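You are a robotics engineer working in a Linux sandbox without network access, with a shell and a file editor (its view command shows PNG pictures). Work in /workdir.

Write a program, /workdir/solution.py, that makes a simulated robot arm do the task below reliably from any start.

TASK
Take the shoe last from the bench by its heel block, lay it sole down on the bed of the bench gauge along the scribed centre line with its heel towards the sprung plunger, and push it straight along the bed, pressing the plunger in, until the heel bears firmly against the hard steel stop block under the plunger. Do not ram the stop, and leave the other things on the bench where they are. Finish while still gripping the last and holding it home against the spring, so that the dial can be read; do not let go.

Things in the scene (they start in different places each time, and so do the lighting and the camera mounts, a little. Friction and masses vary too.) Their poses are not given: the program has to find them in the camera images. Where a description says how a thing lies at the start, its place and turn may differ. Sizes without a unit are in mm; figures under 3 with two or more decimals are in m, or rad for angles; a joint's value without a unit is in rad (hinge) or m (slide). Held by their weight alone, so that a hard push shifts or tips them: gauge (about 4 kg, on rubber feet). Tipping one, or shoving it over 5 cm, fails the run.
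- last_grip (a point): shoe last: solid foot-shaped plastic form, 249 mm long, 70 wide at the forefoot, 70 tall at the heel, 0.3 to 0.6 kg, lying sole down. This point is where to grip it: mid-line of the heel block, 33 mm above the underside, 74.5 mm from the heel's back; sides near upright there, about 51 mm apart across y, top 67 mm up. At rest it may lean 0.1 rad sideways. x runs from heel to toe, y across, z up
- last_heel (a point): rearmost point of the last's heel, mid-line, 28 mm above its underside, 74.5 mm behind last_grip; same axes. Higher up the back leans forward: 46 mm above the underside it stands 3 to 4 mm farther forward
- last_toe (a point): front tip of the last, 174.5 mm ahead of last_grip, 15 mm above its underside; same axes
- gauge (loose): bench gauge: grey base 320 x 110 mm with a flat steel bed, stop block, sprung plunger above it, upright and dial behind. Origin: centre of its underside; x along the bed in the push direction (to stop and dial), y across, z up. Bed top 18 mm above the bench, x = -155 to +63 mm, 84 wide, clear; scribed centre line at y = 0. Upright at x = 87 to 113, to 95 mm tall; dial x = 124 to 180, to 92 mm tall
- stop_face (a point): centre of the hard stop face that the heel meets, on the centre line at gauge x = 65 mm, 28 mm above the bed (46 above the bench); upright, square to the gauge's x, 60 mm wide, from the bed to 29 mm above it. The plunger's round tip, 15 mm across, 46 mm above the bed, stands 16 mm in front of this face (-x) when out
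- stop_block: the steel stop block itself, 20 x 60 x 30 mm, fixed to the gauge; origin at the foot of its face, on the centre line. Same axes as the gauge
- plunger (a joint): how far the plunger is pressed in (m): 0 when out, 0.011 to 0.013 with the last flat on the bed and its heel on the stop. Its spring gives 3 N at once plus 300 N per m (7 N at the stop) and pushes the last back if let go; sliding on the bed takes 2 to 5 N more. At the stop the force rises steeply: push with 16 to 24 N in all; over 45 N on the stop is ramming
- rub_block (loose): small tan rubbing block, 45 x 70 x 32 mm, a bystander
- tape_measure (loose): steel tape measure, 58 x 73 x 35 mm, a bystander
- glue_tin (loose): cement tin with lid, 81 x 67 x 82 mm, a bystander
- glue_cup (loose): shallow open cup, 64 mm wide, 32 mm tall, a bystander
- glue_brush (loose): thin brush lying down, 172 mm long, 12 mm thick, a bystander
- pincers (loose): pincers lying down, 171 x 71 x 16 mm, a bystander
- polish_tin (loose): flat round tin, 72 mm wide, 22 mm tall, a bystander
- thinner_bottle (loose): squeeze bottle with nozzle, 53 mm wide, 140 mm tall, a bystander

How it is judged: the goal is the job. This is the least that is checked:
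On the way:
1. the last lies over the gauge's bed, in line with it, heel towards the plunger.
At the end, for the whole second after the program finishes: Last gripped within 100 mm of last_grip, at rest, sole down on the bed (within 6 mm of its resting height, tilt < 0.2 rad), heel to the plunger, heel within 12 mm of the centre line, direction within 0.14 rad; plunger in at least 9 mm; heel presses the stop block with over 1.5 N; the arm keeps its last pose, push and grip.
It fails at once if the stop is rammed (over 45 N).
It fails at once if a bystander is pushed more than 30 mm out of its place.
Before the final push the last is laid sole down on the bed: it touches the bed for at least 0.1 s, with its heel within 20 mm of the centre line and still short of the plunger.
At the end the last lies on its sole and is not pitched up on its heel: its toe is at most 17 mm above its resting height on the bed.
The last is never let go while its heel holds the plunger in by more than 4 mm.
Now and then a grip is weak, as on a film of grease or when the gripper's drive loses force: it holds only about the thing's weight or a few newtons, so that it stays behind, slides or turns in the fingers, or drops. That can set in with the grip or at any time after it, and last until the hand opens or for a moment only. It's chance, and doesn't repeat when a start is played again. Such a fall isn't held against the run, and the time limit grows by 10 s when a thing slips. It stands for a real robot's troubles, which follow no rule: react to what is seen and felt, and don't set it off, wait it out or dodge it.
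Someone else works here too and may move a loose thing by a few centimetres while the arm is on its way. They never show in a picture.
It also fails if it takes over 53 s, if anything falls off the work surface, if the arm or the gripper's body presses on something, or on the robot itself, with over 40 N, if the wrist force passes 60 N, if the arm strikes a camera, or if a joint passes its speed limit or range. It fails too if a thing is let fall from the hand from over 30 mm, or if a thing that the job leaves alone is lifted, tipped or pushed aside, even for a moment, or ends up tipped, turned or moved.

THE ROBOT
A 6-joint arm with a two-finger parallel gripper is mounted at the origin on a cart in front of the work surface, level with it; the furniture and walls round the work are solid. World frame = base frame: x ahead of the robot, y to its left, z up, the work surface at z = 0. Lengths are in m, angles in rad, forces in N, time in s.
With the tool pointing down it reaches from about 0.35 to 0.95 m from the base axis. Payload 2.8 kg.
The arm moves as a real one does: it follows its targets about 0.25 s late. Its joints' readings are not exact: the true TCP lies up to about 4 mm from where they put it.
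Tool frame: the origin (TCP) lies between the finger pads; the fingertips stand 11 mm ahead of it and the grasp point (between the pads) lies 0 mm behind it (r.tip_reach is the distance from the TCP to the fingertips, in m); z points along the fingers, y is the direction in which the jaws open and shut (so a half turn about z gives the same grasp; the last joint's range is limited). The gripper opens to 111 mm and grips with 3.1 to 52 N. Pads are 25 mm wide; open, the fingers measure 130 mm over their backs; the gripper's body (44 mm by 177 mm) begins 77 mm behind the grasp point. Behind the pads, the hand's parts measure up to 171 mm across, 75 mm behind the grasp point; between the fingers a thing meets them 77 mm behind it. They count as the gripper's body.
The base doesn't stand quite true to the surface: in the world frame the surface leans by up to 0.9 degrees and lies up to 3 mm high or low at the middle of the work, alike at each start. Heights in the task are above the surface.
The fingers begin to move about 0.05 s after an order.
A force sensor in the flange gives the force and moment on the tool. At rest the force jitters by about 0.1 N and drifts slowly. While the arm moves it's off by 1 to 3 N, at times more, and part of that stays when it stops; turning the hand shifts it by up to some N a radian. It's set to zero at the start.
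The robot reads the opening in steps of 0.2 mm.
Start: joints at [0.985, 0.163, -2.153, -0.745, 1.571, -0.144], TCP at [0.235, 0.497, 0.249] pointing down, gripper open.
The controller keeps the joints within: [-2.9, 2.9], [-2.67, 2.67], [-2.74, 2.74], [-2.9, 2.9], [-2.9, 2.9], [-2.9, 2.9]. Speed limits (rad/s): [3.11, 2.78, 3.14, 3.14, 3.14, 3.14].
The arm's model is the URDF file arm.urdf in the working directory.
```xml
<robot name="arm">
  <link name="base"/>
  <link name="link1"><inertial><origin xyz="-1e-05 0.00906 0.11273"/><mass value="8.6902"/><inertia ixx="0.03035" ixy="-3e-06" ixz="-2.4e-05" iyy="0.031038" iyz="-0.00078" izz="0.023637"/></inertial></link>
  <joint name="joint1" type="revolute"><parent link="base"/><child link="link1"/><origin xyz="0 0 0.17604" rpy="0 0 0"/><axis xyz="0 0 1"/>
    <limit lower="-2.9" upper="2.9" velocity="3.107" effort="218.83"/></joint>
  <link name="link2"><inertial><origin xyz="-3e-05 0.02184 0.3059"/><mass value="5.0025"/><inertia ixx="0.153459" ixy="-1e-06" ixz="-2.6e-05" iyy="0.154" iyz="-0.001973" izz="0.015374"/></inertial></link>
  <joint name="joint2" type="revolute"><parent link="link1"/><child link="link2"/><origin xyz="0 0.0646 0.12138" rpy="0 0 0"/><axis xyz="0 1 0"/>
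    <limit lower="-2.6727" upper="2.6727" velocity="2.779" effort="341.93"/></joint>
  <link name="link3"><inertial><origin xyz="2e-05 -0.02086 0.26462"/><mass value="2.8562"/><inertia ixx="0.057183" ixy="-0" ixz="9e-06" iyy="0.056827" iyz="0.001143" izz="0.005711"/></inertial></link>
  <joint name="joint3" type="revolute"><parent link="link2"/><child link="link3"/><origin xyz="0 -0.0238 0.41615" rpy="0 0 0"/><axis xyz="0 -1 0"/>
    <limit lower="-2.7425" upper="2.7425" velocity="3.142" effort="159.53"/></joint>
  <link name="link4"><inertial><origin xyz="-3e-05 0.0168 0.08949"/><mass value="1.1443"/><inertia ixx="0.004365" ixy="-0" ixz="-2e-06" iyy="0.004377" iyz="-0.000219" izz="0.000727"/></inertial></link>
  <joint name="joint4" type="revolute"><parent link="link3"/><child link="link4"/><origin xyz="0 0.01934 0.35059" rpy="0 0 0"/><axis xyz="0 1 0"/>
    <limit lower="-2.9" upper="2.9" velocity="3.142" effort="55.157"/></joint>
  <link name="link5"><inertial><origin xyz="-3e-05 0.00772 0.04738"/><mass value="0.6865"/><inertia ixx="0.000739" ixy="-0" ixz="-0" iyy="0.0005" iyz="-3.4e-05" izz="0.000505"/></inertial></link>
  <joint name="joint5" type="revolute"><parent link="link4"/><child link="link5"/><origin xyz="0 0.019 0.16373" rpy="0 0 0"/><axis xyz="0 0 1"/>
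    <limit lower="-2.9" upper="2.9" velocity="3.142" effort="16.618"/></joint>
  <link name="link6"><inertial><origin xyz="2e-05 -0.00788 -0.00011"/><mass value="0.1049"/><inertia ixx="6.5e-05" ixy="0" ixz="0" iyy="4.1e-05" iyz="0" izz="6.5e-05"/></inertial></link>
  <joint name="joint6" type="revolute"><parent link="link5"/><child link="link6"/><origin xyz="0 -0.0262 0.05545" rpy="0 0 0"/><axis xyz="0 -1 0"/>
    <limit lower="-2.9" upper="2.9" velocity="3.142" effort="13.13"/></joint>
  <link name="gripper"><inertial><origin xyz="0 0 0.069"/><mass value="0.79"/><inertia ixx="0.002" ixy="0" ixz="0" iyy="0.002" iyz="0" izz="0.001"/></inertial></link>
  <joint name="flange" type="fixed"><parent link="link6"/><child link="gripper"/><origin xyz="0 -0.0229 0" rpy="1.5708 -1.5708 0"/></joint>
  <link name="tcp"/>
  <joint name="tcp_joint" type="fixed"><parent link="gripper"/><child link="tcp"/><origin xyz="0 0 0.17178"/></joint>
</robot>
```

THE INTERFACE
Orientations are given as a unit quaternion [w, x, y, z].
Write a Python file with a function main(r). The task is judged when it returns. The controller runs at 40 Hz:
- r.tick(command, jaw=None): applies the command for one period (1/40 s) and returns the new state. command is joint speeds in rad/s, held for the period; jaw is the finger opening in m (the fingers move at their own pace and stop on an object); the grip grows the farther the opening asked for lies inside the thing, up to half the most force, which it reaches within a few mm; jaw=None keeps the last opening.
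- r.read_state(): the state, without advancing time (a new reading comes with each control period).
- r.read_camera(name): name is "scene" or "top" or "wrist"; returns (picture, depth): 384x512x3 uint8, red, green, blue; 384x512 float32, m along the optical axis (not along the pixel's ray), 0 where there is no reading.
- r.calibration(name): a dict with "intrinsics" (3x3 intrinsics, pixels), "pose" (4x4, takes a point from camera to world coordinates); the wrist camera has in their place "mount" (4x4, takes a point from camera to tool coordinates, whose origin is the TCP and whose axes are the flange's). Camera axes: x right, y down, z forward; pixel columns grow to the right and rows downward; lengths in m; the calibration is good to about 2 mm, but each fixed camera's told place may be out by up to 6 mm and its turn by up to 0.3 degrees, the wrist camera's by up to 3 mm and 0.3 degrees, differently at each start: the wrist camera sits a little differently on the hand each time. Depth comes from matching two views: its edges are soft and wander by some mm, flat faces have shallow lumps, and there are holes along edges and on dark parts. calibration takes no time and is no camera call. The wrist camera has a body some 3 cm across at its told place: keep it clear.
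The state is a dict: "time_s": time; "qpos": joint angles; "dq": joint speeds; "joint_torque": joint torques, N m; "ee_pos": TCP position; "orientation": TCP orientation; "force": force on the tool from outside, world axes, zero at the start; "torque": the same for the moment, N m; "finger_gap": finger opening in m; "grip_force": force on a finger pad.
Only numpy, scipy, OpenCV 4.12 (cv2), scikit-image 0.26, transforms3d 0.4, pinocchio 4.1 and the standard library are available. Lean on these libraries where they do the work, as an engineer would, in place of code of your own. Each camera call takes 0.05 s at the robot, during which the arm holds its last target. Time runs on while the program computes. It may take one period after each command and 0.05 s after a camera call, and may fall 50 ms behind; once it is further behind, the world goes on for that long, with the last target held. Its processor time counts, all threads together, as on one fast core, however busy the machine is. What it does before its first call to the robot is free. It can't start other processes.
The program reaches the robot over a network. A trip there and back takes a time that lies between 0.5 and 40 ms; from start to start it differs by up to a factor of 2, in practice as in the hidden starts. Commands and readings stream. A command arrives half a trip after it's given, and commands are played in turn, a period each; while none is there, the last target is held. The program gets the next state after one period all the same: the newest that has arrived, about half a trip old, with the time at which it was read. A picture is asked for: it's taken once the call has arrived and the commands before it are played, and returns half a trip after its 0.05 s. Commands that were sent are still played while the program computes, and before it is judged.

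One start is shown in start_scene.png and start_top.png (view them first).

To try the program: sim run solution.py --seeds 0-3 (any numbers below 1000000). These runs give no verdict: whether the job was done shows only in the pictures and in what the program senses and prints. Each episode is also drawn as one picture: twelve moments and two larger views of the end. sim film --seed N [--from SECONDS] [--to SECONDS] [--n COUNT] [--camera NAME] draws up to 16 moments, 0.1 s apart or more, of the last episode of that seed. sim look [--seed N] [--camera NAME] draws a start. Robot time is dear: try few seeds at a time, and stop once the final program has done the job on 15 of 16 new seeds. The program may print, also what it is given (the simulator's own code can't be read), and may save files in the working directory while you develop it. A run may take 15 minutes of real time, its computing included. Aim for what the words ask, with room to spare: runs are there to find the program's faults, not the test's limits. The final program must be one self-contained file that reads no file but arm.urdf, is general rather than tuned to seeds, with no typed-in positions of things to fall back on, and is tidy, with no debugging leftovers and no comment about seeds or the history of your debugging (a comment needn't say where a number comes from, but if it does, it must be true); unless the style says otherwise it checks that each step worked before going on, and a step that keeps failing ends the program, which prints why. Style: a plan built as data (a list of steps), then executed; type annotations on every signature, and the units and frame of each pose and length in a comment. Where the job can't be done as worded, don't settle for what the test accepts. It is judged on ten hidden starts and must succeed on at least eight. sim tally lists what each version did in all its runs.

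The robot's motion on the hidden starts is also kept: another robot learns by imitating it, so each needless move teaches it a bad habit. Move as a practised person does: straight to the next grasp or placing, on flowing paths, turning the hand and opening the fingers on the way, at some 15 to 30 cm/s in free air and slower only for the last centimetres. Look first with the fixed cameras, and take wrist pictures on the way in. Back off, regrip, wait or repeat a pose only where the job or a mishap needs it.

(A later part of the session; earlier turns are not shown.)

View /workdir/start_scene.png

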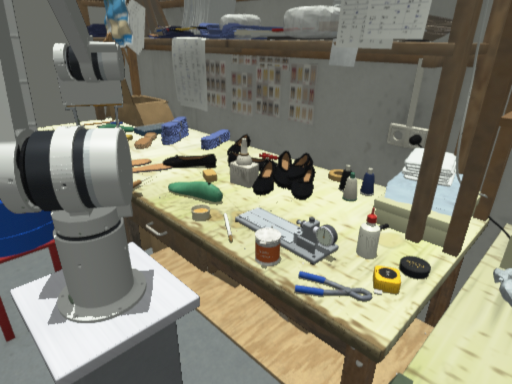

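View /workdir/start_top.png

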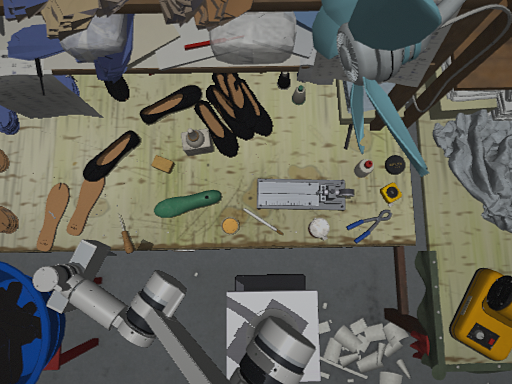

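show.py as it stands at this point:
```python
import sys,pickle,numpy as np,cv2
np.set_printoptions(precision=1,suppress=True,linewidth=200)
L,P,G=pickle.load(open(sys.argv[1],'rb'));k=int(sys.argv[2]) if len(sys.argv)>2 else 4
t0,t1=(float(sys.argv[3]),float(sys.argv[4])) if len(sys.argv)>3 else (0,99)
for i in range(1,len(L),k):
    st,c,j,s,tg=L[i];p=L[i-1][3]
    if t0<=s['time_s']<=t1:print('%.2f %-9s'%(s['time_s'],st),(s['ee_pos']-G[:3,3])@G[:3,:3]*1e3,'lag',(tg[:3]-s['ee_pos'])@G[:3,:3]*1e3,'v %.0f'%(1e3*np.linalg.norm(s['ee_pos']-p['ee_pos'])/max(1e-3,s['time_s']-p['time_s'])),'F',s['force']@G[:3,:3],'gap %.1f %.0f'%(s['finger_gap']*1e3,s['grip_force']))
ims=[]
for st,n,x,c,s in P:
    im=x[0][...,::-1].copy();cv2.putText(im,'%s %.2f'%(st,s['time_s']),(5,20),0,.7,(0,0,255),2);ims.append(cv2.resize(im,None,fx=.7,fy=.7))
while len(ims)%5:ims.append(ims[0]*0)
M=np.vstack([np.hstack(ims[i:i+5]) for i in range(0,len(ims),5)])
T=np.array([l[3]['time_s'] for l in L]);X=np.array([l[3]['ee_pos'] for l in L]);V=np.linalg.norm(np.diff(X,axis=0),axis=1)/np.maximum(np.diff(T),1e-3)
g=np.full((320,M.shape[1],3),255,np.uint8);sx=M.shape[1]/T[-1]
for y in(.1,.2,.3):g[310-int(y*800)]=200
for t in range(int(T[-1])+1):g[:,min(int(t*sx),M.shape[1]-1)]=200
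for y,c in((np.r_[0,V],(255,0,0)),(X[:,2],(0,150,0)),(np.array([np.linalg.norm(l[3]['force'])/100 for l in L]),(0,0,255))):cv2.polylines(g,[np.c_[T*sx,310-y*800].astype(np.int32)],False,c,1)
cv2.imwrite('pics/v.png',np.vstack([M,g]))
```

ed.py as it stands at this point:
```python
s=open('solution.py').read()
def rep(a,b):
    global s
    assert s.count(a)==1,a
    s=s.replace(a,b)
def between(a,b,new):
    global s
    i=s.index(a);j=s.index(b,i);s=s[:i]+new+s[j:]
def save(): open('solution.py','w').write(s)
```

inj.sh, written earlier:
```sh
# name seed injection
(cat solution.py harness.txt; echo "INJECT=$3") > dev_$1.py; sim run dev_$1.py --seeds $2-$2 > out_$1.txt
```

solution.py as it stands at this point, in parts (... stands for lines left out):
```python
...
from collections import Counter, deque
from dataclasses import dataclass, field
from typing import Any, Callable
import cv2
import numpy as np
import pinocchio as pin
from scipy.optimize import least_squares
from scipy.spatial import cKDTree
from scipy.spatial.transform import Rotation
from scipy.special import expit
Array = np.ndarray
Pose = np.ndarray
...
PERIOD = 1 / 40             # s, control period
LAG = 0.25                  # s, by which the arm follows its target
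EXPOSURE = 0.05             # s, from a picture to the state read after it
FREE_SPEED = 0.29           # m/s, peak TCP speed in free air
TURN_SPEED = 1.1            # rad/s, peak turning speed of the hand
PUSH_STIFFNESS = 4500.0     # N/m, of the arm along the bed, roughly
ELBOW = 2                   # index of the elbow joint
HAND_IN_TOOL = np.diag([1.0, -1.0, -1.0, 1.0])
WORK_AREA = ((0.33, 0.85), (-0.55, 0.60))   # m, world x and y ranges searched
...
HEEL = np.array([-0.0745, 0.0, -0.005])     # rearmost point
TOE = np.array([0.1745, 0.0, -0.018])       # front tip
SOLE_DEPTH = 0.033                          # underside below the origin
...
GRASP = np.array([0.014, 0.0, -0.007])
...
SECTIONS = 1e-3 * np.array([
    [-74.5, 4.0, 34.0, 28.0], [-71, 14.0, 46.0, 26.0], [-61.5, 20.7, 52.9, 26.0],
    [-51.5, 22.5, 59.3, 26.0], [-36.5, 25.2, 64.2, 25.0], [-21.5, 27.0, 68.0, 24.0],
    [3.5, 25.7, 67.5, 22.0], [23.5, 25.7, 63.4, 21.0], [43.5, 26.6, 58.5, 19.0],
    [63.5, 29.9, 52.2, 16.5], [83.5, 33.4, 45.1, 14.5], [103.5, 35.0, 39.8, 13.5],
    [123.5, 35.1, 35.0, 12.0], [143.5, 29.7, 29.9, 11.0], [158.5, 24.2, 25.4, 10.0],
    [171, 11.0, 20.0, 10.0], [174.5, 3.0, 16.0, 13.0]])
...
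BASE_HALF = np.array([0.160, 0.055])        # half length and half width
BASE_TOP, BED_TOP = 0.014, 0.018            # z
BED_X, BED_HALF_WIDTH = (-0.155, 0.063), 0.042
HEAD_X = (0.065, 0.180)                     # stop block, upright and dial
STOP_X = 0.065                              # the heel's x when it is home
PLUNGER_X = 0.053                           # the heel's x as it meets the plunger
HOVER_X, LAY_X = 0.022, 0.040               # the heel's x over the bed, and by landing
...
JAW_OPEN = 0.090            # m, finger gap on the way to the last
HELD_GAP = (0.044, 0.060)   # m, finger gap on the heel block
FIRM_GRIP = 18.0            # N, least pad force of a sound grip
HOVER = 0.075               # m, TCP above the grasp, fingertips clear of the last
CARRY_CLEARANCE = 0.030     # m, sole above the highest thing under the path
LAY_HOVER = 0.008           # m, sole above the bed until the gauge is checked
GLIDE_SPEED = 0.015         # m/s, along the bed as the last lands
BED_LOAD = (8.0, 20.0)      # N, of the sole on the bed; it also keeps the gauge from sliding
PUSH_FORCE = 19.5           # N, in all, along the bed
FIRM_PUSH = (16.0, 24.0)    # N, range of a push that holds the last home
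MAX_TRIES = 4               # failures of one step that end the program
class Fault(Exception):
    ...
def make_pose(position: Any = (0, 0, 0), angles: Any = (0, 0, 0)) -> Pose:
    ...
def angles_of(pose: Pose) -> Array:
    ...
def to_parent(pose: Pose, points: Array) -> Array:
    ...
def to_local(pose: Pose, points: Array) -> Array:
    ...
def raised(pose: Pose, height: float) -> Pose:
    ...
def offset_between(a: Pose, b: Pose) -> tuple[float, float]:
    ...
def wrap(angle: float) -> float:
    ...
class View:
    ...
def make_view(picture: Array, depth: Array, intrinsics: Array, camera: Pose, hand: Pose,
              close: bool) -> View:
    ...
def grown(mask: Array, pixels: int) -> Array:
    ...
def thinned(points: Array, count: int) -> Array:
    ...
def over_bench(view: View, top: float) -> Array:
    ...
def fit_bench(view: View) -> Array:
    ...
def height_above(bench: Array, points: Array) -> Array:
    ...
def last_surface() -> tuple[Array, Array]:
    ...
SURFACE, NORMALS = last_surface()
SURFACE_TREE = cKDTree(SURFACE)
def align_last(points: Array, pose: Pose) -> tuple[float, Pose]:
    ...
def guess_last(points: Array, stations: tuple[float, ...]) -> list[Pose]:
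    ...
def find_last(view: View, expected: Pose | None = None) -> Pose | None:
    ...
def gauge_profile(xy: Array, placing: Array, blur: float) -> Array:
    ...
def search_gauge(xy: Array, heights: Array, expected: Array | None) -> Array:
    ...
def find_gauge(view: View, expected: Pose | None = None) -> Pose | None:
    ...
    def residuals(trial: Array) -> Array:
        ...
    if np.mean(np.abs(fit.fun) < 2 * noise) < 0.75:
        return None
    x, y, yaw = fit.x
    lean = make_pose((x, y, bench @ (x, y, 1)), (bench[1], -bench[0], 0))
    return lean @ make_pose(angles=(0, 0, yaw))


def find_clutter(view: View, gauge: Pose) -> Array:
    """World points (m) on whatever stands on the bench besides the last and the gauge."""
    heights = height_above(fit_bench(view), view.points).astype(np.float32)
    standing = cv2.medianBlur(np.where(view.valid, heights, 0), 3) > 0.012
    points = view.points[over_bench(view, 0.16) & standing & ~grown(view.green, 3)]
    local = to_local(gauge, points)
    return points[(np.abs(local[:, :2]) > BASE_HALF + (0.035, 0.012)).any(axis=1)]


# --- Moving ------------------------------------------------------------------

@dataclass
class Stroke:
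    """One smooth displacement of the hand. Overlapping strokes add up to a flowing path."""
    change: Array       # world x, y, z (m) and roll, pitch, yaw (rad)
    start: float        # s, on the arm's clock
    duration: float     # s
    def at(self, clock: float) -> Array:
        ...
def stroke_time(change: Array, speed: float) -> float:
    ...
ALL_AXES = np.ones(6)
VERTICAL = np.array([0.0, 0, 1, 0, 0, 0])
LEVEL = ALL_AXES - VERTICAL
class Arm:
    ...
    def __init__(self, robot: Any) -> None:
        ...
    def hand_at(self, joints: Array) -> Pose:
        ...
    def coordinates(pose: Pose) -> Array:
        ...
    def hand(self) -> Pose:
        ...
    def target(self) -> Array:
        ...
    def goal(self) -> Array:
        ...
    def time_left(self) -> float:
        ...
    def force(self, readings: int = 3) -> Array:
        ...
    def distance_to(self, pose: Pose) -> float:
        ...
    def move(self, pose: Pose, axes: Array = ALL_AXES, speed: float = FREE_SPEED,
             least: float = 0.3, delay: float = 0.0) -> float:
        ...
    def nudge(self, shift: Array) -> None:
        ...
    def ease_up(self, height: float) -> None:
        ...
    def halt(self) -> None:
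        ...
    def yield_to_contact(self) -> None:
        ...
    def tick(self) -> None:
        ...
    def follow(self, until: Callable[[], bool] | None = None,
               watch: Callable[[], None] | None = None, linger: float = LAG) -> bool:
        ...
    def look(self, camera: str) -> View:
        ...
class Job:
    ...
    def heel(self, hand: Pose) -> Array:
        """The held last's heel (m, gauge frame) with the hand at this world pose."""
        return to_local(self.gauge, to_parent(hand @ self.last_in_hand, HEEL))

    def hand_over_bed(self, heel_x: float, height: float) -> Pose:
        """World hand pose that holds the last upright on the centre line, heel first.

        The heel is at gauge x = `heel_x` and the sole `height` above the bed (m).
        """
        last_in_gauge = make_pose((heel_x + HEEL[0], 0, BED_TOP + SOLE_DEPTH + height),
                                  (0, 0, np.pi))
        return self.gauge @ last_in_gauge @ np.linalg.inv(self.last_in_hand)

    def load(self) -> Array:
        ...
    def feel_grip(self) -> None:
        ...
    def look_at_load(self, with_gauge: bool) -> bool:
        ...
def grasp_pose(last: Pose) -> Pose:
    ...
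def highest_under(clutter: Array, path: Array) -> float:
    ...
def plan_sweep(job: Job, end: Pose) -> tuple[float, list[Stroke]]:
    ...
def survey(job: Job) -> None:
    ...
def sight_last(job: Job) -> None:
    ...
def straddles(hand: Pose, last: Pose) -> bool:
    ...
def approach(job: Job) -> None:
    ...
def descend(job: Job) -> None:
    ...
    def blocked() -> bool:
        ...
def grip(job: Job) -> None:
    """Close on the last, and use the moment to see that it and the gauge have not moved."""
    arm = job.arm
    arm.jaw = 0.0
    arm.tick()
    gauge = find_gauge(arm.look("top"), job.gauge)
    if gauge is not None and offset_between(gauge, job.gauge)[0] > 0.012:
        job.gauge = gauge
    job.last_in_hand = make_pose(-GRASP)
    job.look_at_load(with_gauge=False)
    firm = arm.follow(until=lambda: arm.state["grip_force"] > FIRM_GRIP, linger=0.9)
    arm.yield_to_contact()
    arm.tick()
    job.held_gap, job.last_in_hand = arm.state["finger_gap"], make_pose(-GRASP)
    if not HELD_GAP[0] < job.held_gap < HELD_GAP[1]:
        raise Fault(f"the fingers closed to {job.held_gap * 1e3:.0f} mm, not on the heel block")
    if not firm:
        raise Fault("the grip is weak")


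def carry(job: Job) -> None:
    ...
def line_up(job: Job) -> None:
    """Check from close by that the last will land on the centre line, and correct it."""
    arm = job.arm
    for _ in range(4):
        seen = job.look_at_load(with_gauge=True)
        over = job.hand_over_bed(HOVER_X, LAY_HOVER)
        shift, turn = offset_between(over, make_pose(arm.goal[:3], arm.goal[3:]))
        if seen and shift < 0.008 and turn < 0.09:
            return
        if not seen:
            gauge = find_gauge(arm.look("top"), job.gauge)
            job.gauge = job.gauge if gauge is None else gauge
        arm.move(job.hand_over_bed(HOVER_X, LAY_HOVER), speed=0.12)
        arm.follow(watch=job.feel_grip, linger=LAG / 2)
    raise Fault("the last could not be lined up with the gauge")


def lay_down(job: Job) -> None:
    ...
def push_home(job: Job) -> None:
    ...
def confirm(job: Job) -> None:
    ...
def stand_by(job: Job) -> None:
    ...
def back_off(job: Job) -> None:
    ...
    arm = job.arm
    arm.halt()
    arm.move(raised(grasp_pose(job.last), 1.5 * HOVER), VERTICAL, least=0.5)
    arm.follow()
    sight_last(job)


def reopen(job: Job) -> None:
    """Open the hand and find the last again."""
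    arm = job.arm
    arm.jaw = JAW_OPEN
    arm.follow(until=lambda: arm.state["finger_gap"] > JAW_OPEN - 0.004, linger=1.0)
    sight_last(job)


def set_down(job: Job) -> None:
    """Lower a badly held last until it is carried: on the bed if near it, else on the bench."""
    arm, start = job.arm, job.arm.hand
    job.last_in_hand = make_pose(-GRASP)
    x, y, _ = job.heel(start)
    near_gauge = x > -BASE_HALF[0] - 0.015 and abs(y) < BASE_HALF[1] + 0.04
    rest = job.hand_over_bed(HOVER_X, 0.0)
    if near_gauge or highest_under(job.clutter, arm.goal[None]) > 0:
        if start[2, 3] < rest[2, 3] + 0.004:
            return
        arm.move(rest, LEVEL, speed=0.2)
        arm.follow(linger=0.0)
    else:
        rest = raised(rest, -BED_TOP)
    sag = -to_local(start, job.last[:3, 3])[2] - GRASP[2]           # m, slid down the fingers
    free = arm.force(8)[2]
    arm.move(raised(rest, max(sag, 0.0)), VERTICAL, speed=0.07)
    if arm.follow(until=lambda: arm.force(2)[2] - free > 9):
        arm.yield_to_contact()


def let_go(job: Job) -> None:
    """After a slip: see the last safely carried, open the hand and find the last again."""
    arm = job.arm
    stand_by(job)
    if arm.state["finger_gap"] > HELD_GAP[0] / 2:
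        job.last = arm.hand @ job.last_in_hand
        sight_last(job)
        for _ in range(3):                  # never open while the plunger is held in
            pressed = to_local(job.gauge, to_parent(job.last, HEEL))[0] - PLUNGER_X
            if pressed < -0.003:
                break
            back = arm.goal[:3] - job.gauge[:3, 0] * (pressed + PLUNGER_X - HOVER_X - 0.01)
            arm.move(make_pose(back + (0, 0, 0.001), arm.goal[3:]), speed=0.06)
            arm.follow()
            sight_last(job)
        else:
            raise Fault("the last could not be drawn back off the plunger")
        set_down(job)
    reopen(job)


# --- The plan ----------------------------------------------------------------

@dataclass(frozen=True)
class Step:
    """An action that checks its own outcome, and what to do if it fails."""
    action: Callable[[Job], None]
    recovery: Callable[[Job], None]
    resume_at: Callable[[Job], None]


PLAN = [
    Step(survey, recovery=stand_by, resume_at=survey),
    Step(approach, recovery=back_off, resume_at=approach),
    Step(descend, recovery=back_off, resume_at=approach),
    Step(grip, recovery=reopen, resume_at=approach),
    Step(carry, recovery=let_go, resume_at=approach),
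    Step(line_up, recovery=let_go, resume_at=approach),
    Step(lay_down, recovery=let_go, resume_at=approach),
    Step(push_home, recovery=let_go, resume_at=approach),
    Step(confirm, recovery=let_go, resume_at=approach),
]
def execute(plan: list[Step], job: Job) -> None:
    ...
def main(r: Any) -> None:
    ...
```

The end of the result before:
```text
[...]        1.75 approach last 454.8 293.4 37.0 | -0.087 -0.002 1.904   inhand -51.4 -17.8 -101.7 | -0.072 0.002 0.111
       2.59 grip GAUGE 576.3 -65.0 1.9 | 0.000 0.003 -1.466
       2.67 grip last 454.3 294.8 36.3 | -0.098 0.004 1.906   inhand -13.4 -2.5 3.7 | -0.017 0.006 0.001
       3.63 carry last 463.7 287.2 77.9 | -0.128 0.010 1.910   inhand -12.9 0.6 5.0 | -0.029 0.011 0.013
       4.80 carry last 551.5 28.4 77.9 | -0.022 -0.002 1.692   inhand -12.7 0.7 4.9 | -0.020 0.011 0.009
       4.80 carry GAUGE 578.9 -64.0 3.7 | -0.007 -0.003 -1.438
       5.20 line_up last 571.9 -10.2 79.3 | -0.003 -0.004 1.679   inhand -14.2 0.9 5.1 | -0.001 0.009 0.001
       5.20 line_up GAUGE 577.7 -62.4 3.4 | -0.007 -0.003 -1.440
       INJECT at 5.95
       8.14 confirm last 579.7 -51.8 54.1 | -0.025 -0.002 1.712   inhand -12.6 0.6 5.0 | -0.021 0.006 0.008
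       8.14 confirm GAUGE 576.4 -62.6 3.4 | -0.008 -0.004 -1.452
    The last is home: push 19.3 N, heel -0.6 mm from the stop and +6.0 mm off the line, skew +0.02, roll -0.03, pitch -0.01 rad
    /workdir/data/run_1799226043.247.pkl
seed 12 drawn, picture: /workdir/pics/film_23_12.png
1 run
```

```bash
cd /workdir; python show.py data/run_1799226043.247.pkl 4 4.6 9; python show.py data/run_1799226048.742.pkl 4 3.2 12
```

```text
4.61 carry     [-135.9  -21.2   69.6] lag [51.2 16.4  3.3] v 241 F [ 0.3 -0.4 -4.8] gap 51.0 26
4.71 carry     [-114.3  -15.8   69.8] lag [41.6 14.   3. ] v 211 F [ 0.8  0.1 -4.9] gap 51.0 26
4.88 carry     [-85.9  -7.6  71.5] lag [22.5  8.7 -1.9] v 154 F [ 0.5 -0.3 -4.3] gap 51.0 26
4.97 carry     [-74.9  -3.1  73.3] lag [11.4  4.9 -9.5] v 103 F [ 0.6  0.  -4.4] gap 51.0 26
5.08 carry     [-68.4   0.9  74.2] lag [  4.9   1.1 -16.4] v 59 F [ 1.1 -0.1 -3.8] gap 51.0 26
5.25 lay_down  [-65.7   0.3  62.2] lag [ 2.3  1.6 -9.5] v 81 F [ 0.2 -0.3 -4.7] gap 51.0 26
5.35 lay_down  [-65.1   0.5  56.5] lag [ 1.8  1.2 -8. ] v 45 F [ 0.3 -0.3 -4.9] gap 51.0 26
5.45 lay_down  [-64.3   1.3  53.7] lag [ 1.5  0.2 -8.6] v 25 F [ 0.5 -0.4 -4.7] gap 51.0 26
5.55 lay_down  [-63.7   2.   51.1] lag [ 2.2 -0.5 -6.9] v 31 F [ 0.1 -0.3 -4. ] gap 51.0 26
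5.65 lay_down  [-63.1   1.8  47.7] lag [ 3.1 -0.3 -3.9] v 35 F [ 0.  -0.2 -5.2] gap 51.0 26
5.75 push_home [-62.    2.6  46.4] lag [ 3.6 -1.1 -2.8] v 23 F [-1.6 -2.   6.8] gap 51.0 26
5.85 push_home [-60.6   3.4  46.3] lag [ 5.1 -1.9 -2.8] v 15 F [-2.  -1.2  8.5] gap 51.0 26
5.95 push_home [-59.    3.8  46.3] lag [ 7.8 -2.3 -2.8] v 18 F [-3.1 -0.6  9.2] gap 51.0 26
6.05 push_home [-56.7   4.1  46.3] lag [10.5 -2.5 -2.8] v 28 F [-3.6 -0.1  9. ] gap 51.0 26
6.15 push_home [-53.2   4.3  46.3] lag [11.9 -2.6 -2.8] v 39 F [-2.1 -0.9  7.1] gap 51.0 26
6.25 push_home [-48.7   4.4  46.4] lag [12.5 -2.6 -2.8] v 47 F [-2.1 -0.8  3.8] gap 51.0 26
6.35 push_home [-43.8   4.4  46.4] lag [12.2 -2.7 -2.9] v 50 F [-1.4 -0.1  2.5] gap 51.0 26
6.45 push_home [-38.8   4.4  46.2] lag [10.  -2.7 -2.7] v 49 F [-2.5  0.1  7.7] gap 51.1 26
6.55 push_home [-34.3   4.5  46.2] lag [ 7.2 -2.7 -2.7] v 38 F [-6.4 -0.6  7.3] gap 51.1 26
6.65 push_home [-31.1   4.5  46.2] lag [ 5.3 -2.7 -2.7] v 28 F [-6.6 -0.1  8.5] gap 51.1 26
6.75 push_home [-28.7   4.5  46.1] lag [ 3.8 -2.7 -2.7] v 20 F [-8.   0.3  9. ] gap 51.1 26
6.85 push_home [-27.1   4.5  46.1] lag [ 2.7 -2.7 -2.7] v 15 F [-8.8  0.3  8.4] gap 51.1 26
6.95 push_home [-25.9   4.5  46.1] lag [ 2.1 -2.7 -2.7] v 10 F [-9.2  0.7  8.4] gap 51.1 26
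7.05 push_home [-25.2   4.5  46.1] lag [ 2.  -2.7 -2.6] v 7 F [-9.5  1.1  8.3] gap 51.1 26
7.15 push_home [-24.5   4.5  46.1] lag [ 1.9 -2.7 -2.6] v 6 F [-9.3  0.1  8.3] gap 51.1 26
7.25 push_home [-23.9   4.5  46.1] lag [ 1.9 -2.7 -2.6] v 6 F [-9.5 -0.   9. ] gap 51.1 26
7.35 push_home [-23.3   4.6  46.1] lag [ 1.9 -2.7 -2.6] v 6 F [-9.8  0.   8.8] gap 51.1 26
7.45 push_home [-23.    4.6  46.1] lag [ 2.1 -2.7 -2.6] v 2 F [-13.6  -0.1  10.3] gap 51.1 26
7.55 push_home [-23.    4.6  46. ] lag [ 2.2 -2.7 -2.6] v 1 F [-15.   -1.   11.7] gap 51.1 26
7.65 push_home [-22.9   4.6  46. ] lag [ 2.2 -2.7 -2.6] v 1 F [-16.9  -2.   12.9] gap 51.1 26
7.75 push_home [-22.9   4.6  46. ] lag [ 2.3 -2.7 -2.5] v 0 F [-17.9  -2.7  13.5] gap 51.1 26
7.85 push_home [-22.8   4.6  46. ] lag [ 2.3 -2.7 -2.5] v 1 F [-18.5  -2.8  14. ] gap 51.1 26
7.95 push_home [-22.8   4.6  46. ] lag [ 2.3 -2.8 -2.5] v 0 F [-18.8  -2.9  14.3] gap 51.1 26
8.05 push_home [-22.8   4.6  46. ] lag [ 2.3 -2.8 -2.5] v 0 F [-19.   -3.   14.7] gap 51.1 26
3.23 grip      [-323.3 -122.6   28.5] lag [ 0.3 -0.6 -2.4] v 5 F [1.4 0.2 0.2] gap 59.5 0
3.33 grip      [-323.3 -122.1   28.3] lag [-0.  -0.1  0.1] v 4 F [ 1.9 -1.9  6. ] gap 51.3 26
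3.43 carry     [-323.3 -122.    28.2] lag [-0.  -0.2  4.4] v 1 F [ 2.9 -3.6 10.3] gap 51.3 26
3.53 carry     [-323.4 -121.9   28.2] lag [ 0.1 -0.4 15.8] v 0 F [ 1.6 -2.7  8.1] gap 51.3 26
3.63 carry     [-323.3 -122.4   28.9] lag [ 1.3  0.6 30.6] v 17 F [ 1.   0.6 -5.8] gap 51.3 26
3.73 carry     [-323.7 -121.    36.4] lag [ 7.9  2.1 38. ] v 125 F [ 1.2  1.6 -6.2] gap 51.3 26
3.83 carry     [-323.1 -118.7   50.8] lag [18.5  5.2 34. ] v 153 F [ 1.3  0.4 -5.4] gap 51.3 26
3.93 carry     [-319.1 -115.7   66. ] lag [30.1  9.8 21.6] v 164 F [ 0.3  0.6 -5.2] gap 51.3 26
4.03 carry     [-310.9 -110.7   79. ] lag [41.4 14.5  8.6] v 161 F [-0.1  0.4 -5.8] gap 51.3 26
4.20 let_go    [-285.9 -102.7   86.2] lag [33.2 14.6  1.4] v 194 F [-0.3 -0.7 -5.5] gap 51.3 26
4.30 let_go    [-268.6  -95.5   86.5] lag [15.9  7.4  1.1] v 165 F [ 1.4 -0.  -5. ] gap 51.3 26
4.47 let_go    [-255.9  -89.6   86.9] lag [3.7 1.8 0.7] v 37 F [ 2.3 -0.1 -5.6] gap 51.3 26
4.57 let_go    [-254.4  -88.8   87.1] lag [5.6 2.6 0.5] v 14 F [ 1.3 -0.4 -5.8] gap 51.3 26
4.67 let_go    [-253.2  -88.1   87.4] lag [11.2  5.3  0.2] v 17 F [ 0.9 -0.5 -6.2] gap 51.3 26
4.77 let_go    [-250.5  -86.6   87.6] lag [18.3  8.6  0. ] v 41 F [-0.1 -1.  -6.2] gap 51.3 26
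4.87 let_go    [-245.1  -83.8   87.8] lag [25.5 12.  -0.1] v 73 F [-0.3  0.  -5.7] gap 51.3 26
4.97 let_go    [-236.8  -79.6   87.9] lag [31.9 15.  -0.3] v 105 F [ 0.2 -0.1 -6.1] gap 51.3 26
5.07 let_go    [-225.7  -74.    88. ] lag [37.4 17.6 -0.4] v 134 F [ 1.7  0.1 -6.2] gap 51.3 26
5.17 let_go    [-212.4  -67.3   88.1] lag [41.5 19.5 -0.5] v 158 F [ 0.5 -1.3 -6. ] gap 51.3 26
5.27 let_go    [-197.2  -59.7   88.2] lag [44.3 20.6 -0.5] v 177 F [ 0.7 -0.2 -6.1] gap 51.3 26
5.37 let_go    [-180.7  -51.4   88.2] lag [45.4 21.1 -0.5] v 188 F [ 0.4  0.4 -6.8] gap 51.3 26
5.47 let_go    [-163.4  -42.9   88.4] lag [44.9 20.7 -0.7] v 194 F [ 1.5 -0.4 -6. ] gap 51.3 26
5.57 let_go    [-146.1  -34.    89.2] lag [42.7 19.3 -1.5] v 194 F [ 0.3 -0.4 -5.7] gap 51.3 26
5.67 let_go    [-129.2  -25.3   90.6] lag [38.8 16.9 -2.9] v 188 F [-0.3  0.1 -6.2] gap 51.3 26
5.77 let_go    [-112.9  -17.    92.4] lag [32.9 13.7 -4.7] v 175 F [ 0.4 -0.2 -5.7] gap 51.3 26
5.87 let_go    [-98.9 -10.2  92.4] lag [26.2 10.5 -4.8] v 145 F [ 0.5  0.7 -6.3] gap 51.3 26
5.97 let_go    [-87.3  -5.4  90.5] lag [18.7  7.7 -2.8] v 116 F [ 0.1 -0.7 -5.4] gap 51.3 26
6.07 let_go    [-78.5  -1.7  88.8] lag [10.7  4.5 -1.2] v 84 F [ 0.7 -0.7 -5.6] gap 51.3 26
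6.17 let_go    [-72.7   0.9  88.3] lag [ 4.9  1.9 -2.4] v 51 F [ 1.4 -0.1 -5.9] gap 51.3 26
6.27 let_go    [-69.9   2.3  88.2] lag [ 2.1  0.5 -6.1] v 23 F [ 0.9 -0.4 -5.9] gap 51.3 26
6.37 let_go    [-68.8   2.9  87.2] lag [  1.   -0.  -10.6] v 20 F [ 0.4 -0.3 -5.5] gap 51.3 26
6.47 let_go    [-68.6   1.8  83.1] lag [  0.8   1.  -13.1] v 55 F [ 0.6 -0.4 -3.4] gap 51.3 26
6.57 let_go    [-68.4   2.3  78.8] lag [  0.5   0.6 -15.8] v 45 F [ 0.6 -0.4 -2.5] gap 51.3 26
6.67 let_go    [-68.2   2.9  73.2] lag [  0.3   0.1 -16.8] v 62 F [ 1.5 -0.3 -2.8] gap 51.3 26
6.77 let_go    [-68.    3.   66.6] lag [  0.1   0.  -15.6] v 68 F [ 1.2 -0.4 -2.6] gap 51.1 26
6.87 let_go    [-67.9   3.1  60. ] lag [  0.   -0.  -12.9] v 63 F [ 0.9 -0.8 -2.1] gap 51.1 26
6.97 let_go    [-67.9   3.1  54.2] lag [-0.  -0.1 -8.8] v 54 F [ 1.3  0.  -2.9] gap 51.1 26
7.07 let_go    [-67.9   3.1  49.8] lag [-0.  -0.1 -4.4] v 37 F [ 1.4  0.1 -3.1] gap 51.0 26
7.17 let_go    [-67.7   3.2  47.3] lag [-0.2 -0.1 -1.9] v 18 F [ 1.8 -0.4 -2.8] gap 51.0 26
7.27 let_go    [-67.7   3.4  46.5] lag [-0.2 -0.3 -1.1] v 4 F [ 1.2 -0.8 -2. ] gap 51.0 12
7.37 let_go    [-67.6   3.9  46.8] lag [-0.3 -0.9 -1.4] v 13 F [ 0.6 -0.4  0.3] gap 54.4 0
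7.47 let_go    [-67.6   4.3  47.1] lag [-0.4 -1.3 -1.7] v 1 F [ 0.7 -0.4  0.4] gap 65.3 0
7.57 let_go    [-67.6   4.3  47.1] lag [-0.4 -1.3 -1.7] v 0 F [ 0.5 -0.5  0.5] gap 77.5 0
7.73 descend   [-67.6   4.   46.3] lag [-0.3 -1.  -0.9] v 7 F [ 0.7 -0.1  0.5] gap 89.4 0
7.83 descend   [-67.6   3.9  46. ] lag [-0.9 -1.5 -1.3] v 2 F [ 0.9  0.  -0. ] gap 89.9 0
7.93 descend   [-67.2   6.7  48.1] lag [-2.1 -5.1 -4.4] v 73 F [1.4 0.1 0.1] gap 89.9 0
8.03 grip      [-66.9   9.7  50.9] lag [-2.6 -8.4 -7.4] v 12 F [ 1.  -0.   0.2] gap 89.9 0
8.28 grip      [-68.    5.4  44.3] lag [-1.5 -4.1 -0.8] v 14 F [ 0.7 -0.1 -0.2] gap 70.6 0
8.38 grip      [-68.4   4.8  44.5] lag [-1.1 -3.5 -1. ] v 11 F [0.5 0.3 0.1] gap 58.5 0
8.47 grip      [-68.7   3.9  45.1] lag [ 0.1  0.3 -0. ] v 11 F [ 0.7  0.6 -2.7] gap 51.3 26
8.57 carry     [-68.9   3.1  45.1] lag [0.3 1.  1.9] v 4 F [ 0.8  0.2 -3.1] gap 51.3 26
8.68 carry     [-68.9   3.2  45.1] lag [0.3 0.9 5.7] v 0 F [ 0.6  0.3 -3.1] gap 51.3 26
8.78 carry     [-68.9   3.1  45. ] lag [0.5 0.6 7.7] v 5 F [ 1.1  1.2 -1.2] gap 51.3 26
8.88 carry     [-69.1   1.4  44.7] lag [1.1 1.8 7.9] v 24 F [0.9 1.7 5.1] gap 51.3 26
8.97 carry     [-69.4  -0.2  45.1] lag [1.5 3.2 7.6] v 12 F [ 0.3  0.3 -3.7] gap 51.3 26
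9.14 lay_down  [-67.7   0.6  48.9] lag [1.5 2.3 2. ] v 35 F [ 0.2  0.5 -5.2] gap 51.3 26
9.24 lay_down  [-67.2   0.9  50.1] lag [ 2.8  1.8 -3.2] v 5 F [ 0.8 -0.2 -5.8] gap 51.3 26
9.34 lay_down  [-66.6   1.   49.3] lag [ 3.9  1.4 -5.6] v 10 F [ 0.8 -0.  -6.8] gap 51.3 26
9.44 lay_down  [-66.    2.8  50.1] lag [ 4.9 -0.3 -7.2] v 25 F [ 1.  -0.4 -5.5] gap 51.3 26
9.54 lay_down  [-64.6   3.7  49.1] lag [ 4.9 -1.3 -6.6] v 31 F [ 0.3 -0.4 -5.4] gap 51.3 26
9.64 lay_down  [-62.7   2.9  45.7] lag [ 4.6 -0.4 -3.6] v 40 F [ 0.  -0.4 -5.9] gap 51.3 26
9.74 push_home [-61.1   3.8  44.8] lag [ 4.7 -1.4 -2.9] v 22 F [-3.2 -3.  16.9] gap 51.3 26
9.84 push_home [-59.7   4.3  44.8] lag [ 6.5 -1.8 -2.9] v 14 F [-4.7 -1.4 16.5] gap 51.3 26
9.94 push_home [-57.9   4.5  44.8] lag [ 9.4 -2.1 -2.9] v 20 F [-4.4 -0.9 15.3] gap 51.3 26
10.04 push_home [-55.3   4.7  44.8] lag [11.7 -2.2 -2.9] v 31 F [-5.  -1.  15.4] gap 51.3 26
10.14 push_home [-51.5   4.8  44.8] lag [13.  -2.3 -2.9] v 41 F [-4.1 -0.6 15. ] gap 51.3 26
10.24 push_home [-47.    4.8  44.8] lag [13.4 -2.4 -2.9] v 47 F [-3.4 -0.3 13.4] gap 51.3 26
10.34 push_home [-42.1   4.8  44.8] lag [12.5 -2.4 -2.9] v 49 F [-3.9 -0.2 11.7] gap 51.3 26
10.44 push_home [-37.2   4.8  44.8] lag [ 9.9 -2.4 -2.9] v 48 F [-2.6 -0.   9.9] gap 51.3 26
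10.54 push_home [-33.4   4.8  44.8] lag [ 7.6 -2.4 -2.9] v 35 F [-6.9 -0.2  9.7] gap 51.3 26
10.64 push_home [-30.5   4.8  44.7] lag [ 5.9 -2.4 -2.9] v 25 F [-8.1 -0.5  9.5] gap 51.3 26
10.74 push_home [-28.4   4.8  44.8] lag [ 4.4 -2.4 -2.9] v 19 F [-8.6 -0.4  9.4] gap 51.3 26
10.84 push_home [-26.9   4.8  44.7] lag [ 3.4 -2.4 -2.9] v 12 F [-8.7 -0.6  8.8] gap 51.3 26
10.94 push_home [-25.9   4.8  44.8] lag [ 3.  -2.5 -2.9] v 8 F [-9.2 -0.9  9. ] gap 51.3 26
11.04 push_home [-25.3   4.8  44.7] lag [ 2.9 -2.5 -2.9] v 6 F [-9.4 -1.3  8.3] gap 51.3 26
11.14 push_home [-24.7   4.8  44.8] lag [ 2.8 -2.5 -3. ] v 6 F [-9.9 -0.6  8.6] gap 51.3 26
11.24 push_home [-24.4   4.8  44.7] lag [ 3.  -2.6 -3. ] v 0 F [-12.2  -1.3   9. ] gap 51.3 26
11.34 push_home [-24.3   4.8  44.7] lag [ 3.1 -2.7 -3. ] v 1 F [-13.9  -1.7   9.7] gap 51.3 26
11.44 push_home [-24.3   4.8  44.7] lag [ 3.2 -2.7 -3. ] v 1 F [-15.5  -2.4  10.2] gap 51.3 26
11.54 push_home [-24.2   4.9  44.7] lag [ 3.3 -2.7 -3. ] v 0 F [-16.5  -2.5  10.6] gap 51.3 26
11.64 push_home [-24.2   4.8  44.7] lag [ 3.4 -2.7 -3. ] v 0 F [-17.1  -2.6  10.7] gap 51.3 26
11.74 push_home [-24.2   4.9  44.7] lag [ 3.4 -2.7 -3. ] v 0 F [-17.7  -2.6  10.7] gap 51.3 26
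11.84 push_home [-24.2   4.9  44.7] lag [ 3.4 -2.7 -3. ] v 0 F [-18.1  -2.9  11. ] gap 51.3 26
11.94 push_home [-24.2   4.9  44.7] lag [ 3.4 -2.7 -3. ] v 1 F [-18.2  -2.8  11. ] gap 51.3 26
```

```bash
cd /workdir; python - <<'E'
from ed import *
rep("ELBOW = 2 ","SPLAY = 0.0025              # m, that the arm gives away from its base as it bears down\nELBOW = 2 ")
rep('''        return self.gauge @ last_in_gauge @ np.linalg.inv(self.last_in_hand)
''','''        hand = self.gauge @ last_in_gauge @ np.linalg.inv(self.last_in_hand)
        hand[:2, 3] *= 1 - SPLAY / np.linalg.norm(hand[:2, 3])
        return hand
''')
rep("The heel is at gauge x = `heel_x` and the sole `height` above the bed (m).","The heel is at gauge x = `heel_x` and the sole `height` above the bed (m).\n        The pose allows for the arm's splay.")
between("def find_clutter","# --- Moving",'''def find_clutter(view: View, gauge: Pose) -> Array:
    """World points (m) on whatever stands on the bench besides last, gauge and robot."""
    heights = np.where(view.valid, height_above(fit_bench(view), view.points), 0)
    standing = cv2.medianBlur(heights.astype(np.float32), 3) > 0.012
    points = view.points[over_bench(view, 0.16) & standing
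                         & ~grown(view.green | (heights > 0.16), 4)]
    off_gauge = (np.abs(to_local(gauge, points)[:, :2]) > BASE_HALF + (0.035, 0.012)).any(axis=1)
    off_hand = (np.abs(to_local(view.hand, points)[:, :2]) > (0.11, 0.12)).any(axis=1)
    return points[off_gauge & off_hand]


''')
rep('''    gauge = find_gauge(arm.look("top"), job.gauge)
    if gauge is not None and offset_between(gauge, job.gauge)[0] > 0.012:
        job.gauge = gauge
''','''    view = arm.look("top")
    gauge = find_gauge(view, job.gauge)
    if gauge is not None and np.any(np.greater(offset_between(gauge, job.gauge), (0.015, 0.06))):
        job.gauge = gauge
    job.clutter = np.vstack([job.clutter, find_clutter(view, job.gauge)])
''')
rep("to see that it and the gauge have not moved","to see whether anything has been moved")
between("def reopen(","# --- The plan",'''def reopen(job: Job) -> None:
    """Open the hand and find the last again, from higher up if need be."""
    arm = job.arm
    arm.jaw = JAW_OPEN
    arm.follow(until=lambda: arm.state["finger_gap"] > JAW_OPEN - 0.004, linger=1.0)
    try:
        sight_last(job)
    except Fault:
        back_off(job)


def drop_height(job: Job) -> float:
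    """Height (m) of the last's heel block above the gauge or the bench under it."""
    x, y, z = to_local(job.gauge, to_parent(job.last, GRASP))
    on_gauge = x > -BASE_HALF[0] + HEEL[0] and abs(y) < BASE_HALF[1] + 0.015
    return z - SOLE_DEPTH - GRASP[2] - (BED_TOP if on_gauge else 0.0)


def set_down(job: Job) -> None:
    """Lower a badly held last: straight down if there is room, else onto the bed."""
    arm, start = job.arm, job.arm.hand
    x, y, _ = to_local(job.gauge, to_parent(job.last, HEEL))
    crowded = (highest_under(job.clutter, arm.goal[None]) > 0
               or (x > -BASE_HALF[0] and abs(y) < BASE_HALF[1] + 0.03))
    sole = to_local(job.gauge, to_parent(job.last, GRASP))[2] - SOLE_DEPTH - GRASP[2]  # m, gauge z
    delay = 0.0
    if crowded and sole > BED_TOP + 0.004:
        job.last_in_hand = make_pose(to_local(start, to_parent(job.last, GRASP)) - GRASP)
        delay = 0.8 * arm.move(job.hand_over_bed(HOVER_X, 0.0), LEVEL, speed=0.2)
        sole -= BED_TOP
    free = arm.force(8)
    arm.move(raised(start, -sole), VERTICAL, speed=0.08, delay=delay)
    if arm.follow(until=lambda: np.linalg.norm(arm.force(2) - free) > 12):
        arm.yield_to_contact()


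def draw_back(job: Job, distance: float) -> None:
    """Move the hand back along the bed by `distance` (m), easing its load off the bed."""
    arm = job.arm
    arm.move(make_pose((0, 0, 0.001) - job.gauge[:3, 0] * distance) @ arm.hand, speed=0.07)
    arm.follow()


def let_go(job: Job) -> None:
    """After a slip: get the last off the plunger and onto its sole, then open the hand."""
    arm = job.arm
    stand_by(job)
    for _ in range(5):
        if arm.state["finger_gap"] < HELD_GAP[0] / 2:       # nothing is left in the hand
            break
        job.last = arm.hand @ job.last_in_hand
        sight_last(job)
        x, y, _ = to_local(job.gauge, to_parent(job.last, HEEL))
        if x > PLUNGER_X + 0.001 and abs(y) < BED_HALF_WIDTH:
            draw_back(job, x - LAY_X + 0.005)
        elif drop_height(job) > 0.008:
            set_down(job)
        else:
            break
    else:
        raise Fault("the last could not be put down safely")
    reopen(job)


''')
save()
h=open('harness.txt').read()
h=h.replace("return st['finger_gap']-depth if s.weak else jaw","""if s.weak:
            s.d=min(max(getattr(s,'d',0.)+.00003*(depth-st['grip_force'])/max(1,st['grip_force']/4),-.0004),.0004);s.F.append(round(st['grip_force'],1))
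        return st['finger_gap']-s.d if s.weak else jaw""").replace("depth=.0003","depth=1.5").replace("s.jaw=None","s.F=[]").replace("print(n);","print(n,p.F[:200:4]);")
open('harness.txt','w').write(h)
E
cat > off2.py <<'E'
import numpy as np,pickle,glob,solution as S,pinocchio as pin
np.set_printoptions(precision=1,suppress=True,linewidth=200)
M=pin.buildModelFromUrdf('arm.urdf');D=M.createData();rng=np.random.default_rng(0)
def view(p):
    st,n,x,c,s=p;pin.framesForwardKinematics(M,D,s['qpos']-.05*s['dq']);T=D.oMf[M.getFrameId('tcp')].homogeneous;w='mount' in c
    return S.make_view(*x,c['intrinsics'],T@c['mount'] if w else c['pose'],T@S.HAND_IN_TOOL,w)
if __name__=='__main__':
  for f in sorted(glob.glob('data/run*'))[-8:]:
    L,P,G=pickle.load(open(f,'rb'));row=[]
    for p in P:
        if (p[0],p[1]) in(('grip','top'),('line_up','wrist'),('carry','wrist')):
            v=view(p);g0=S.find_gauge(v,G)
            if g0 is None:continue
            e=[];none=0
            for k in range(12):
                g=S.find_gauge(v,g0@S.make_pose((*rng.uniform(-.04,.04,2),0),(0,0,rng.uniform(-.25,.25))))
                if g is None:none+=1
                else:d=np.linalg.inv(g0)@g;e.append(abs(S.to_parent(d,np.array([.06,0,0]))-[.06,0,0])[:2]*1e3)
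            row.append((p[0],np.max(e,0),none))
            if p[1]=='top':
                v0=view(P[0]);path=np.linspace(S.Arm.coordinates(v.hand),S.Arm.coordinates(G@S.make_pose((-.06,0,.05),(0,0,np.pi))),14)
                row.append([round(S.highest_under(S.find_clutter(u,g0),path),3) for u in(v0,v)])
    print(*row)
E
OMP_NUM_THREADS=1 python off2.py
bash inj.sh a 10 "mk('carry',0)" & bash inj.sh b 11 "mk('carry',0.9)" & bash inj.sh c 12 "mk('push_home',0.2)" & wait; cat out_[abc].txt | grep -vE 'survey|approach last'
```

```text
('grip', array([0.2, 0. ]), 0) [np.float64(0.084), np.float64(0.08)] ('carry', array([0.1, 0.2]), 0) ('line_up', array([0.4, 0.6]), 0)
('grip', array([0.5, 0.2]), 0) [0.0, 0.0] ('carry', array([0.4, 1.6]), 0) ('line_up', array([0.1, 0.1]), 0)
('grip', array([0., 0.]), 0) [0.0, 0.0] ('carry', array([0.1, 0.4]), 0) ('line_up', array([0.1, 0.3]), 0)
('grip', array([0.1, 0.1]), 0) [np.float64(0.026), np.float64(0.025)] ('carry', array([0.1, 0.5]), 0) ('line_up', array([0.1, 0.3]), 0)
('grip', array([0.1, 0.1]), 0) [0.0, 0.0] ('carry', array([0.1, 0.7]), 0) ('line_up', array([0.2, 0.4]), 0)
('grip', array([0., 0.]), 0) [0.0, 0.0] ('carry', array([0.3, 1. ]), 0) ('line_up', array([0.1, 0.7]), 0)
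('grip', array([0.3, 0.1]), 0) [0.0, 0.0] ('carry', array([0.2, 0.9]), 0) ('line_up', array([0.1, 0.2]), 0)
('grip', array([0., 0.]), 0) [np.float64(0.04), np.float64(0.041)] ('grip', array([0.5, 0. ]), 0) [np.float64(0.047), np.float64(0.042)] ('line_up', array([0.1, 0.3]), 0)
seed 10: ran (12.81 s)
  peaks (forces smoothed over 0.04 s; joint_speed as a share of its limit): {'wrist_N': 22.89, 'joint_speed': 0.37}
  printed:
       2.92 grip GAUGE 601.7 -73.8 0.9 | -0.005 0.005 -1.545
       2.98 grip last 475.2 234.6 33.0 | -0.104 -0.000 1.989   inhand -12.3 -1.9 3.3 | 0.020 0.000 -0.015
       INJECT at 3.3083
       4.08 carry last 482.3 236.1 35.4 | 0.002 0.016 2.015   inhand 8.1 9.2 -49.0 | 0.139 0.007 0.043
    4.1 s, carry failed: the last sits 61 mm and 0.15 rad off in the hand
       4.34 let_go last 477.6 232.0 33.5 | -0.156 -0.002 2.013   inhand 48.7 14.7 -53.6 | -0.052 -0.014 0.104
       4.81 let_go last 477.4 233.2 33.7 | -0.129 0.004 2.009   inhand 57.5 15.3 -53.7 | -0.032 -0.007 0.112
       6.10 grip GAUGE 602.2 -75.8 0.6 | -0.005 0.005 -1.551
       6.17 grip last 478.9 234.6 33.2 | -0.119 0.002 2.015   inhand -10.7 -1.3 2.1 | 0.000 0.001 0.005
       7.28 carry last 489.2 219.1 91.3 | -0.154 0.050 1.964   inhand -12.5 2.8 5.4 | -0.029 0.050 -0.015
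       8.18 carry last 584.1 20.7 96.7 | -0.051 0.003 1.649   inhand -11.7 2.8 5.0 | -0.031 0.049 -0.017
       8.18 carry GAUGE 599.3 -75.7 1.5 | -0.006 -0.003 -1.571
       8.57 line_up last 596.8 -18.4 84.4 | -0.020 -0.003 1.583   inhand -12.5 3.0 5.3 | -0.028 0.051 -0.018
       8.57 line_up GAUGE 600.5 -75.0 0.3 | -0.007 -0.002 -1.551
       11.47 confirm last 600.9 -64.5 50.8 | -0.053 -0.005 1.604   inhand -12.1 2.5 5.2 | -0.050 0.050 -0.007
       11.47 confirm GAUGE 600.3 -75.0 0.6 | -0.007 -0.003 -1.553
    The last is home: push 19.3 N, heel -0.9 mm from the stop and +1.9 mm off the line, skew +0.01, roll -0.06, pitch -0.01 rad
    /workdir/data/run_1799226161.688.pkl [25.9, 25.9, 25.9, 7.1, 0.6, 0.0, 0.0, 0.0, 0.0]
seed 10 drawn, picture: /workdir/pics/film_26_10.png
1 run
seed 11: ran (11.59 s, 0.05 s of it while the program computed)
  peaks (forces smoothed over 0.04 s; joint_speed as a share of its limit): {'wrist_N': 25.84, 'joint_speed': 0.46}
  printed:
       2.63 grip GAUGE 518.5 -34.2 -6.3 | -0.009 0.003 -1.281
       2.72 grip last 409.3 268.5 34.2 | -0.129 0.003 1.084   inhand -8.2 3.6 5.6 | -0.015 -0.005 0.014
       3.65 carry last 422.3 260.7 72.4 | -0.077 0.021 1.170   inhand -11.1 -1.0 5.5 | 0.050 0.026 0.038
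       INJECT at 3.9
       4.55 carry last 489.3 54.7 72.6 | 0.092 0.179 1.725   inhand -10.8 -0.9 6.1 | 0.101 0.198 0.009
       4.55 carry GAUGE 527.4 -34.0 1.4 | -0.001 -0.003 -1.263
       4.98 line_up last 501.2 33.0 51.3 | -0.098 -0.001 1.973   inhand -1.0 2.7 -15.2 | -0.026 0.118 0.115
    5.0 s, line_up failed: the last sits 26 mm and 0.17 rad off in the hand
       5.26 let_go last 503.7 31.7 49.5 | -0.340 -0.031 2.020   inhand 0.3 1.8 -9.0 | -0.221 0.140 0.142
       5.74 let_go last 511.7 37.5 52.0 | -0.014 0.030 1.997   inhand 6.7 -8.3 -7.2 | 0.110 0.211 0.132
       6.38 grip GAUGE 516.5 -33.6 -6.2 | -0.008 0.004 -1.272
       6.45 grip last 511.2 36.3 52.5 | -0.087 0.017 2.004   inhand -10.9 -1.7 8.4 | -0.067 0.011 0.020
       7.33 line_up last 511.8 33.3 58.6 | -0.092 0.026 1.985   inhand -14.0 -0.4 7.2 | -0.084 0.003 0.021
       7.33 line_up GAUGE 527.1 -33.0 1.8 | -0.000 -0.001 -1.271
       10.24 confirm last 523.4 -24.2 51.6 | -0.085 -0.008 1.870   inhand -13.3 -0.4 7.1 | -0.078 -0.002 0.020
       10.24 confirm GAUGE 526.8 -33.1 1.0 | -0.001 -0.003 -1.265
    The last is home: push 20.2 N, heel +0.0 mm from the stop and -0.7 mm off the line, skew -0.01, roll -0.09, pitch -0.01 rad
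    /workdir/data/run_1799226163.463.pkl [25.7, 25.7, 25.7, 25.7, 25.7, 17.0, 0.0, 0.0, 0.0, 0.1, 2.7, 1.7]
seed 11 drawn, picture: /workdir/pics/film_25_11.png
1 run
seed 12: ran (22.2 s)
  peaks (forces smoothed over 0.04 s; joint_speed as a share of its limit): {'wrist_N': 23.07, 'joint_speed': 0.37}
  printed:
       2.59 grip GAUGE 576.5 -64.0 2.1 | -0.003 0.003 -1.480
       2.66 grip last 454.0 294.6 36.4 | -0.099 0.001 1.904   inhand -13.1 -1.5 3.3 | 0.003 0.003 -0.008
       3.62 carry last 464.4 286.4 77.7 | -0.108 0.010 1.906   inhand -13.2 0.7 4.7 | 0.011 0.009 0.003
       4.80 carry last 550.1 26.5 76.9 | 0.001 -0.002 1.696   inhand -12.3 0.7 4.5 | 0.004 0.009 0.004
       4.80 carry GAUGE 578.6 -65.1 3.5 | -0.008 -0.003 -1.445
       5.19 line_up last 570.4 -9.4 80.8 | -0.002 -0.002 1.687   inhand -12.2 0.5 4.5 | 0.003 0.007 0.006
       5.19 line_up GAUGE 577.5 -62.9 4.4 | -0.006 -0.005 -1.448
       INJECT at 5.9917
    7.8 s, push_home failed: the fingers slid along the last
       8.16 let_go last 569.6 -40.1 54.0 | -0.106 0.001 1.695   inhand 11.1 1.8 6.6 | -0.115 0.004 0.008
       8.62 let_go last 570.1 -40.4 54.1 | -0.107 0.004 1.699   inhand 11.2 1.3 6.7 | -0.116 0.006 0.012
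       9.25 grip GAUGE 576.1 -64.8 2.1 | -0.002 0.003 -1.483
       9.32 grip last 570.7 -40.9 54.4 | -0.106 0.007 1.703   inhand -6.8 1.0 8.3 | -0.009 0.003 0.011
       10.36 line_up last 564.7 -21.4 58.1 | -0.073 0.044 1.695   inhand -11.8 1.1 5.7 | -0.036 0.047 0.002
       10.36 line_up GAUGE 576.9 -62.0 3.5 | -0.008 -0.004 -1.447
       14.33 confirm last 571.7 -54.1 53.3 | -0.236 -0.020 1.711   inhand -7.9 2.2 8.4 | -0.244 0.032 0.016
       14.33 confirm GAUGE 576.6 -62.0 3.3 | -0.008 -0.004 -1.450
    14.4 s, confirm failed: the last is not held home true: push 19.4 N, heel +1.1 mm from the stop and -1.7 mm off the line, skew +0.02, roll -0.24, pitch -0.02 rad
       14.68 let_go last 571.5 -53.6 53.2 | -0.231 -0.020 1.707   inhand -7.3 2.3 8.2 | -0.240 0.032 0.012
       15.77 let_go last 571.3 -31.9 53.1 | -0.245 -0.018 1.706   inhand -7.1 2.1 8.1 | -0.254 0.030 0.018
       16.27 let_go last 579.5 -30.3 54.9 | 0.087 0.014 1.677   inhand -14.3 -8.8 11.9 | 0.072 0.067 -0.017
       16.66 grip GAUGE 576.2 -65.6 2.0 | -0.001 0.004 -1.460
       16.73 grip last 572.9 -31.8 54.1 | -0.164 -0.008 1.686   inhand -16.4 1.0 8.5 | -0.218 0.009 0.002
       17.65 line_up last 576.2 -21.8 64.3 | -0.045 0.028 1.690   inhand -12.8 1.3 7.0 | -0.096 0.014 0.007
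       17.65 line_up GAUGE 576.1 -61.3 3.6 | -0.005 -0.003 -1.454
       18.17 line_up last 564.9 -9.1 58.4 | -0.020 0.004 1.693   inhand -13.4 1.2 7.1 | -0.101 0.014 0.009
       18.17 line_up GAUGE 577.5 -62.2 3.7 | -0.008 -0.003 -1.449
       20.86 confirm last 577.0 -52.3 54.3 | -0.008 0.001 1.698   inhand -13.2 1.2 7.2 | -0.102 0.013 0.011
       20.86 confirm GAUGE 577.1 -62.3 3.5 | -0.008 -0.004 -1.448
    The last is home: push 20.2 N, heel -0.2 mm from the stop and +1.2 mm off the line, skew +0.00, roll -0.02, pitch -0.00 rad
    /workdir/data/run_1799226207.254.pkl [26.0, 26.0, 26.0, 26.0, 26.0, 11.5, 1.8, 0.2, 0.1, 0.1, 0.0, 0.4, 3.6, 6.7, 3.7, 0.2, 0.0, 0.1, 0.0, 0.0, 0.0]
seed 12 drawn, picture: /workdir/pics/film_27_12.png
1 run
```

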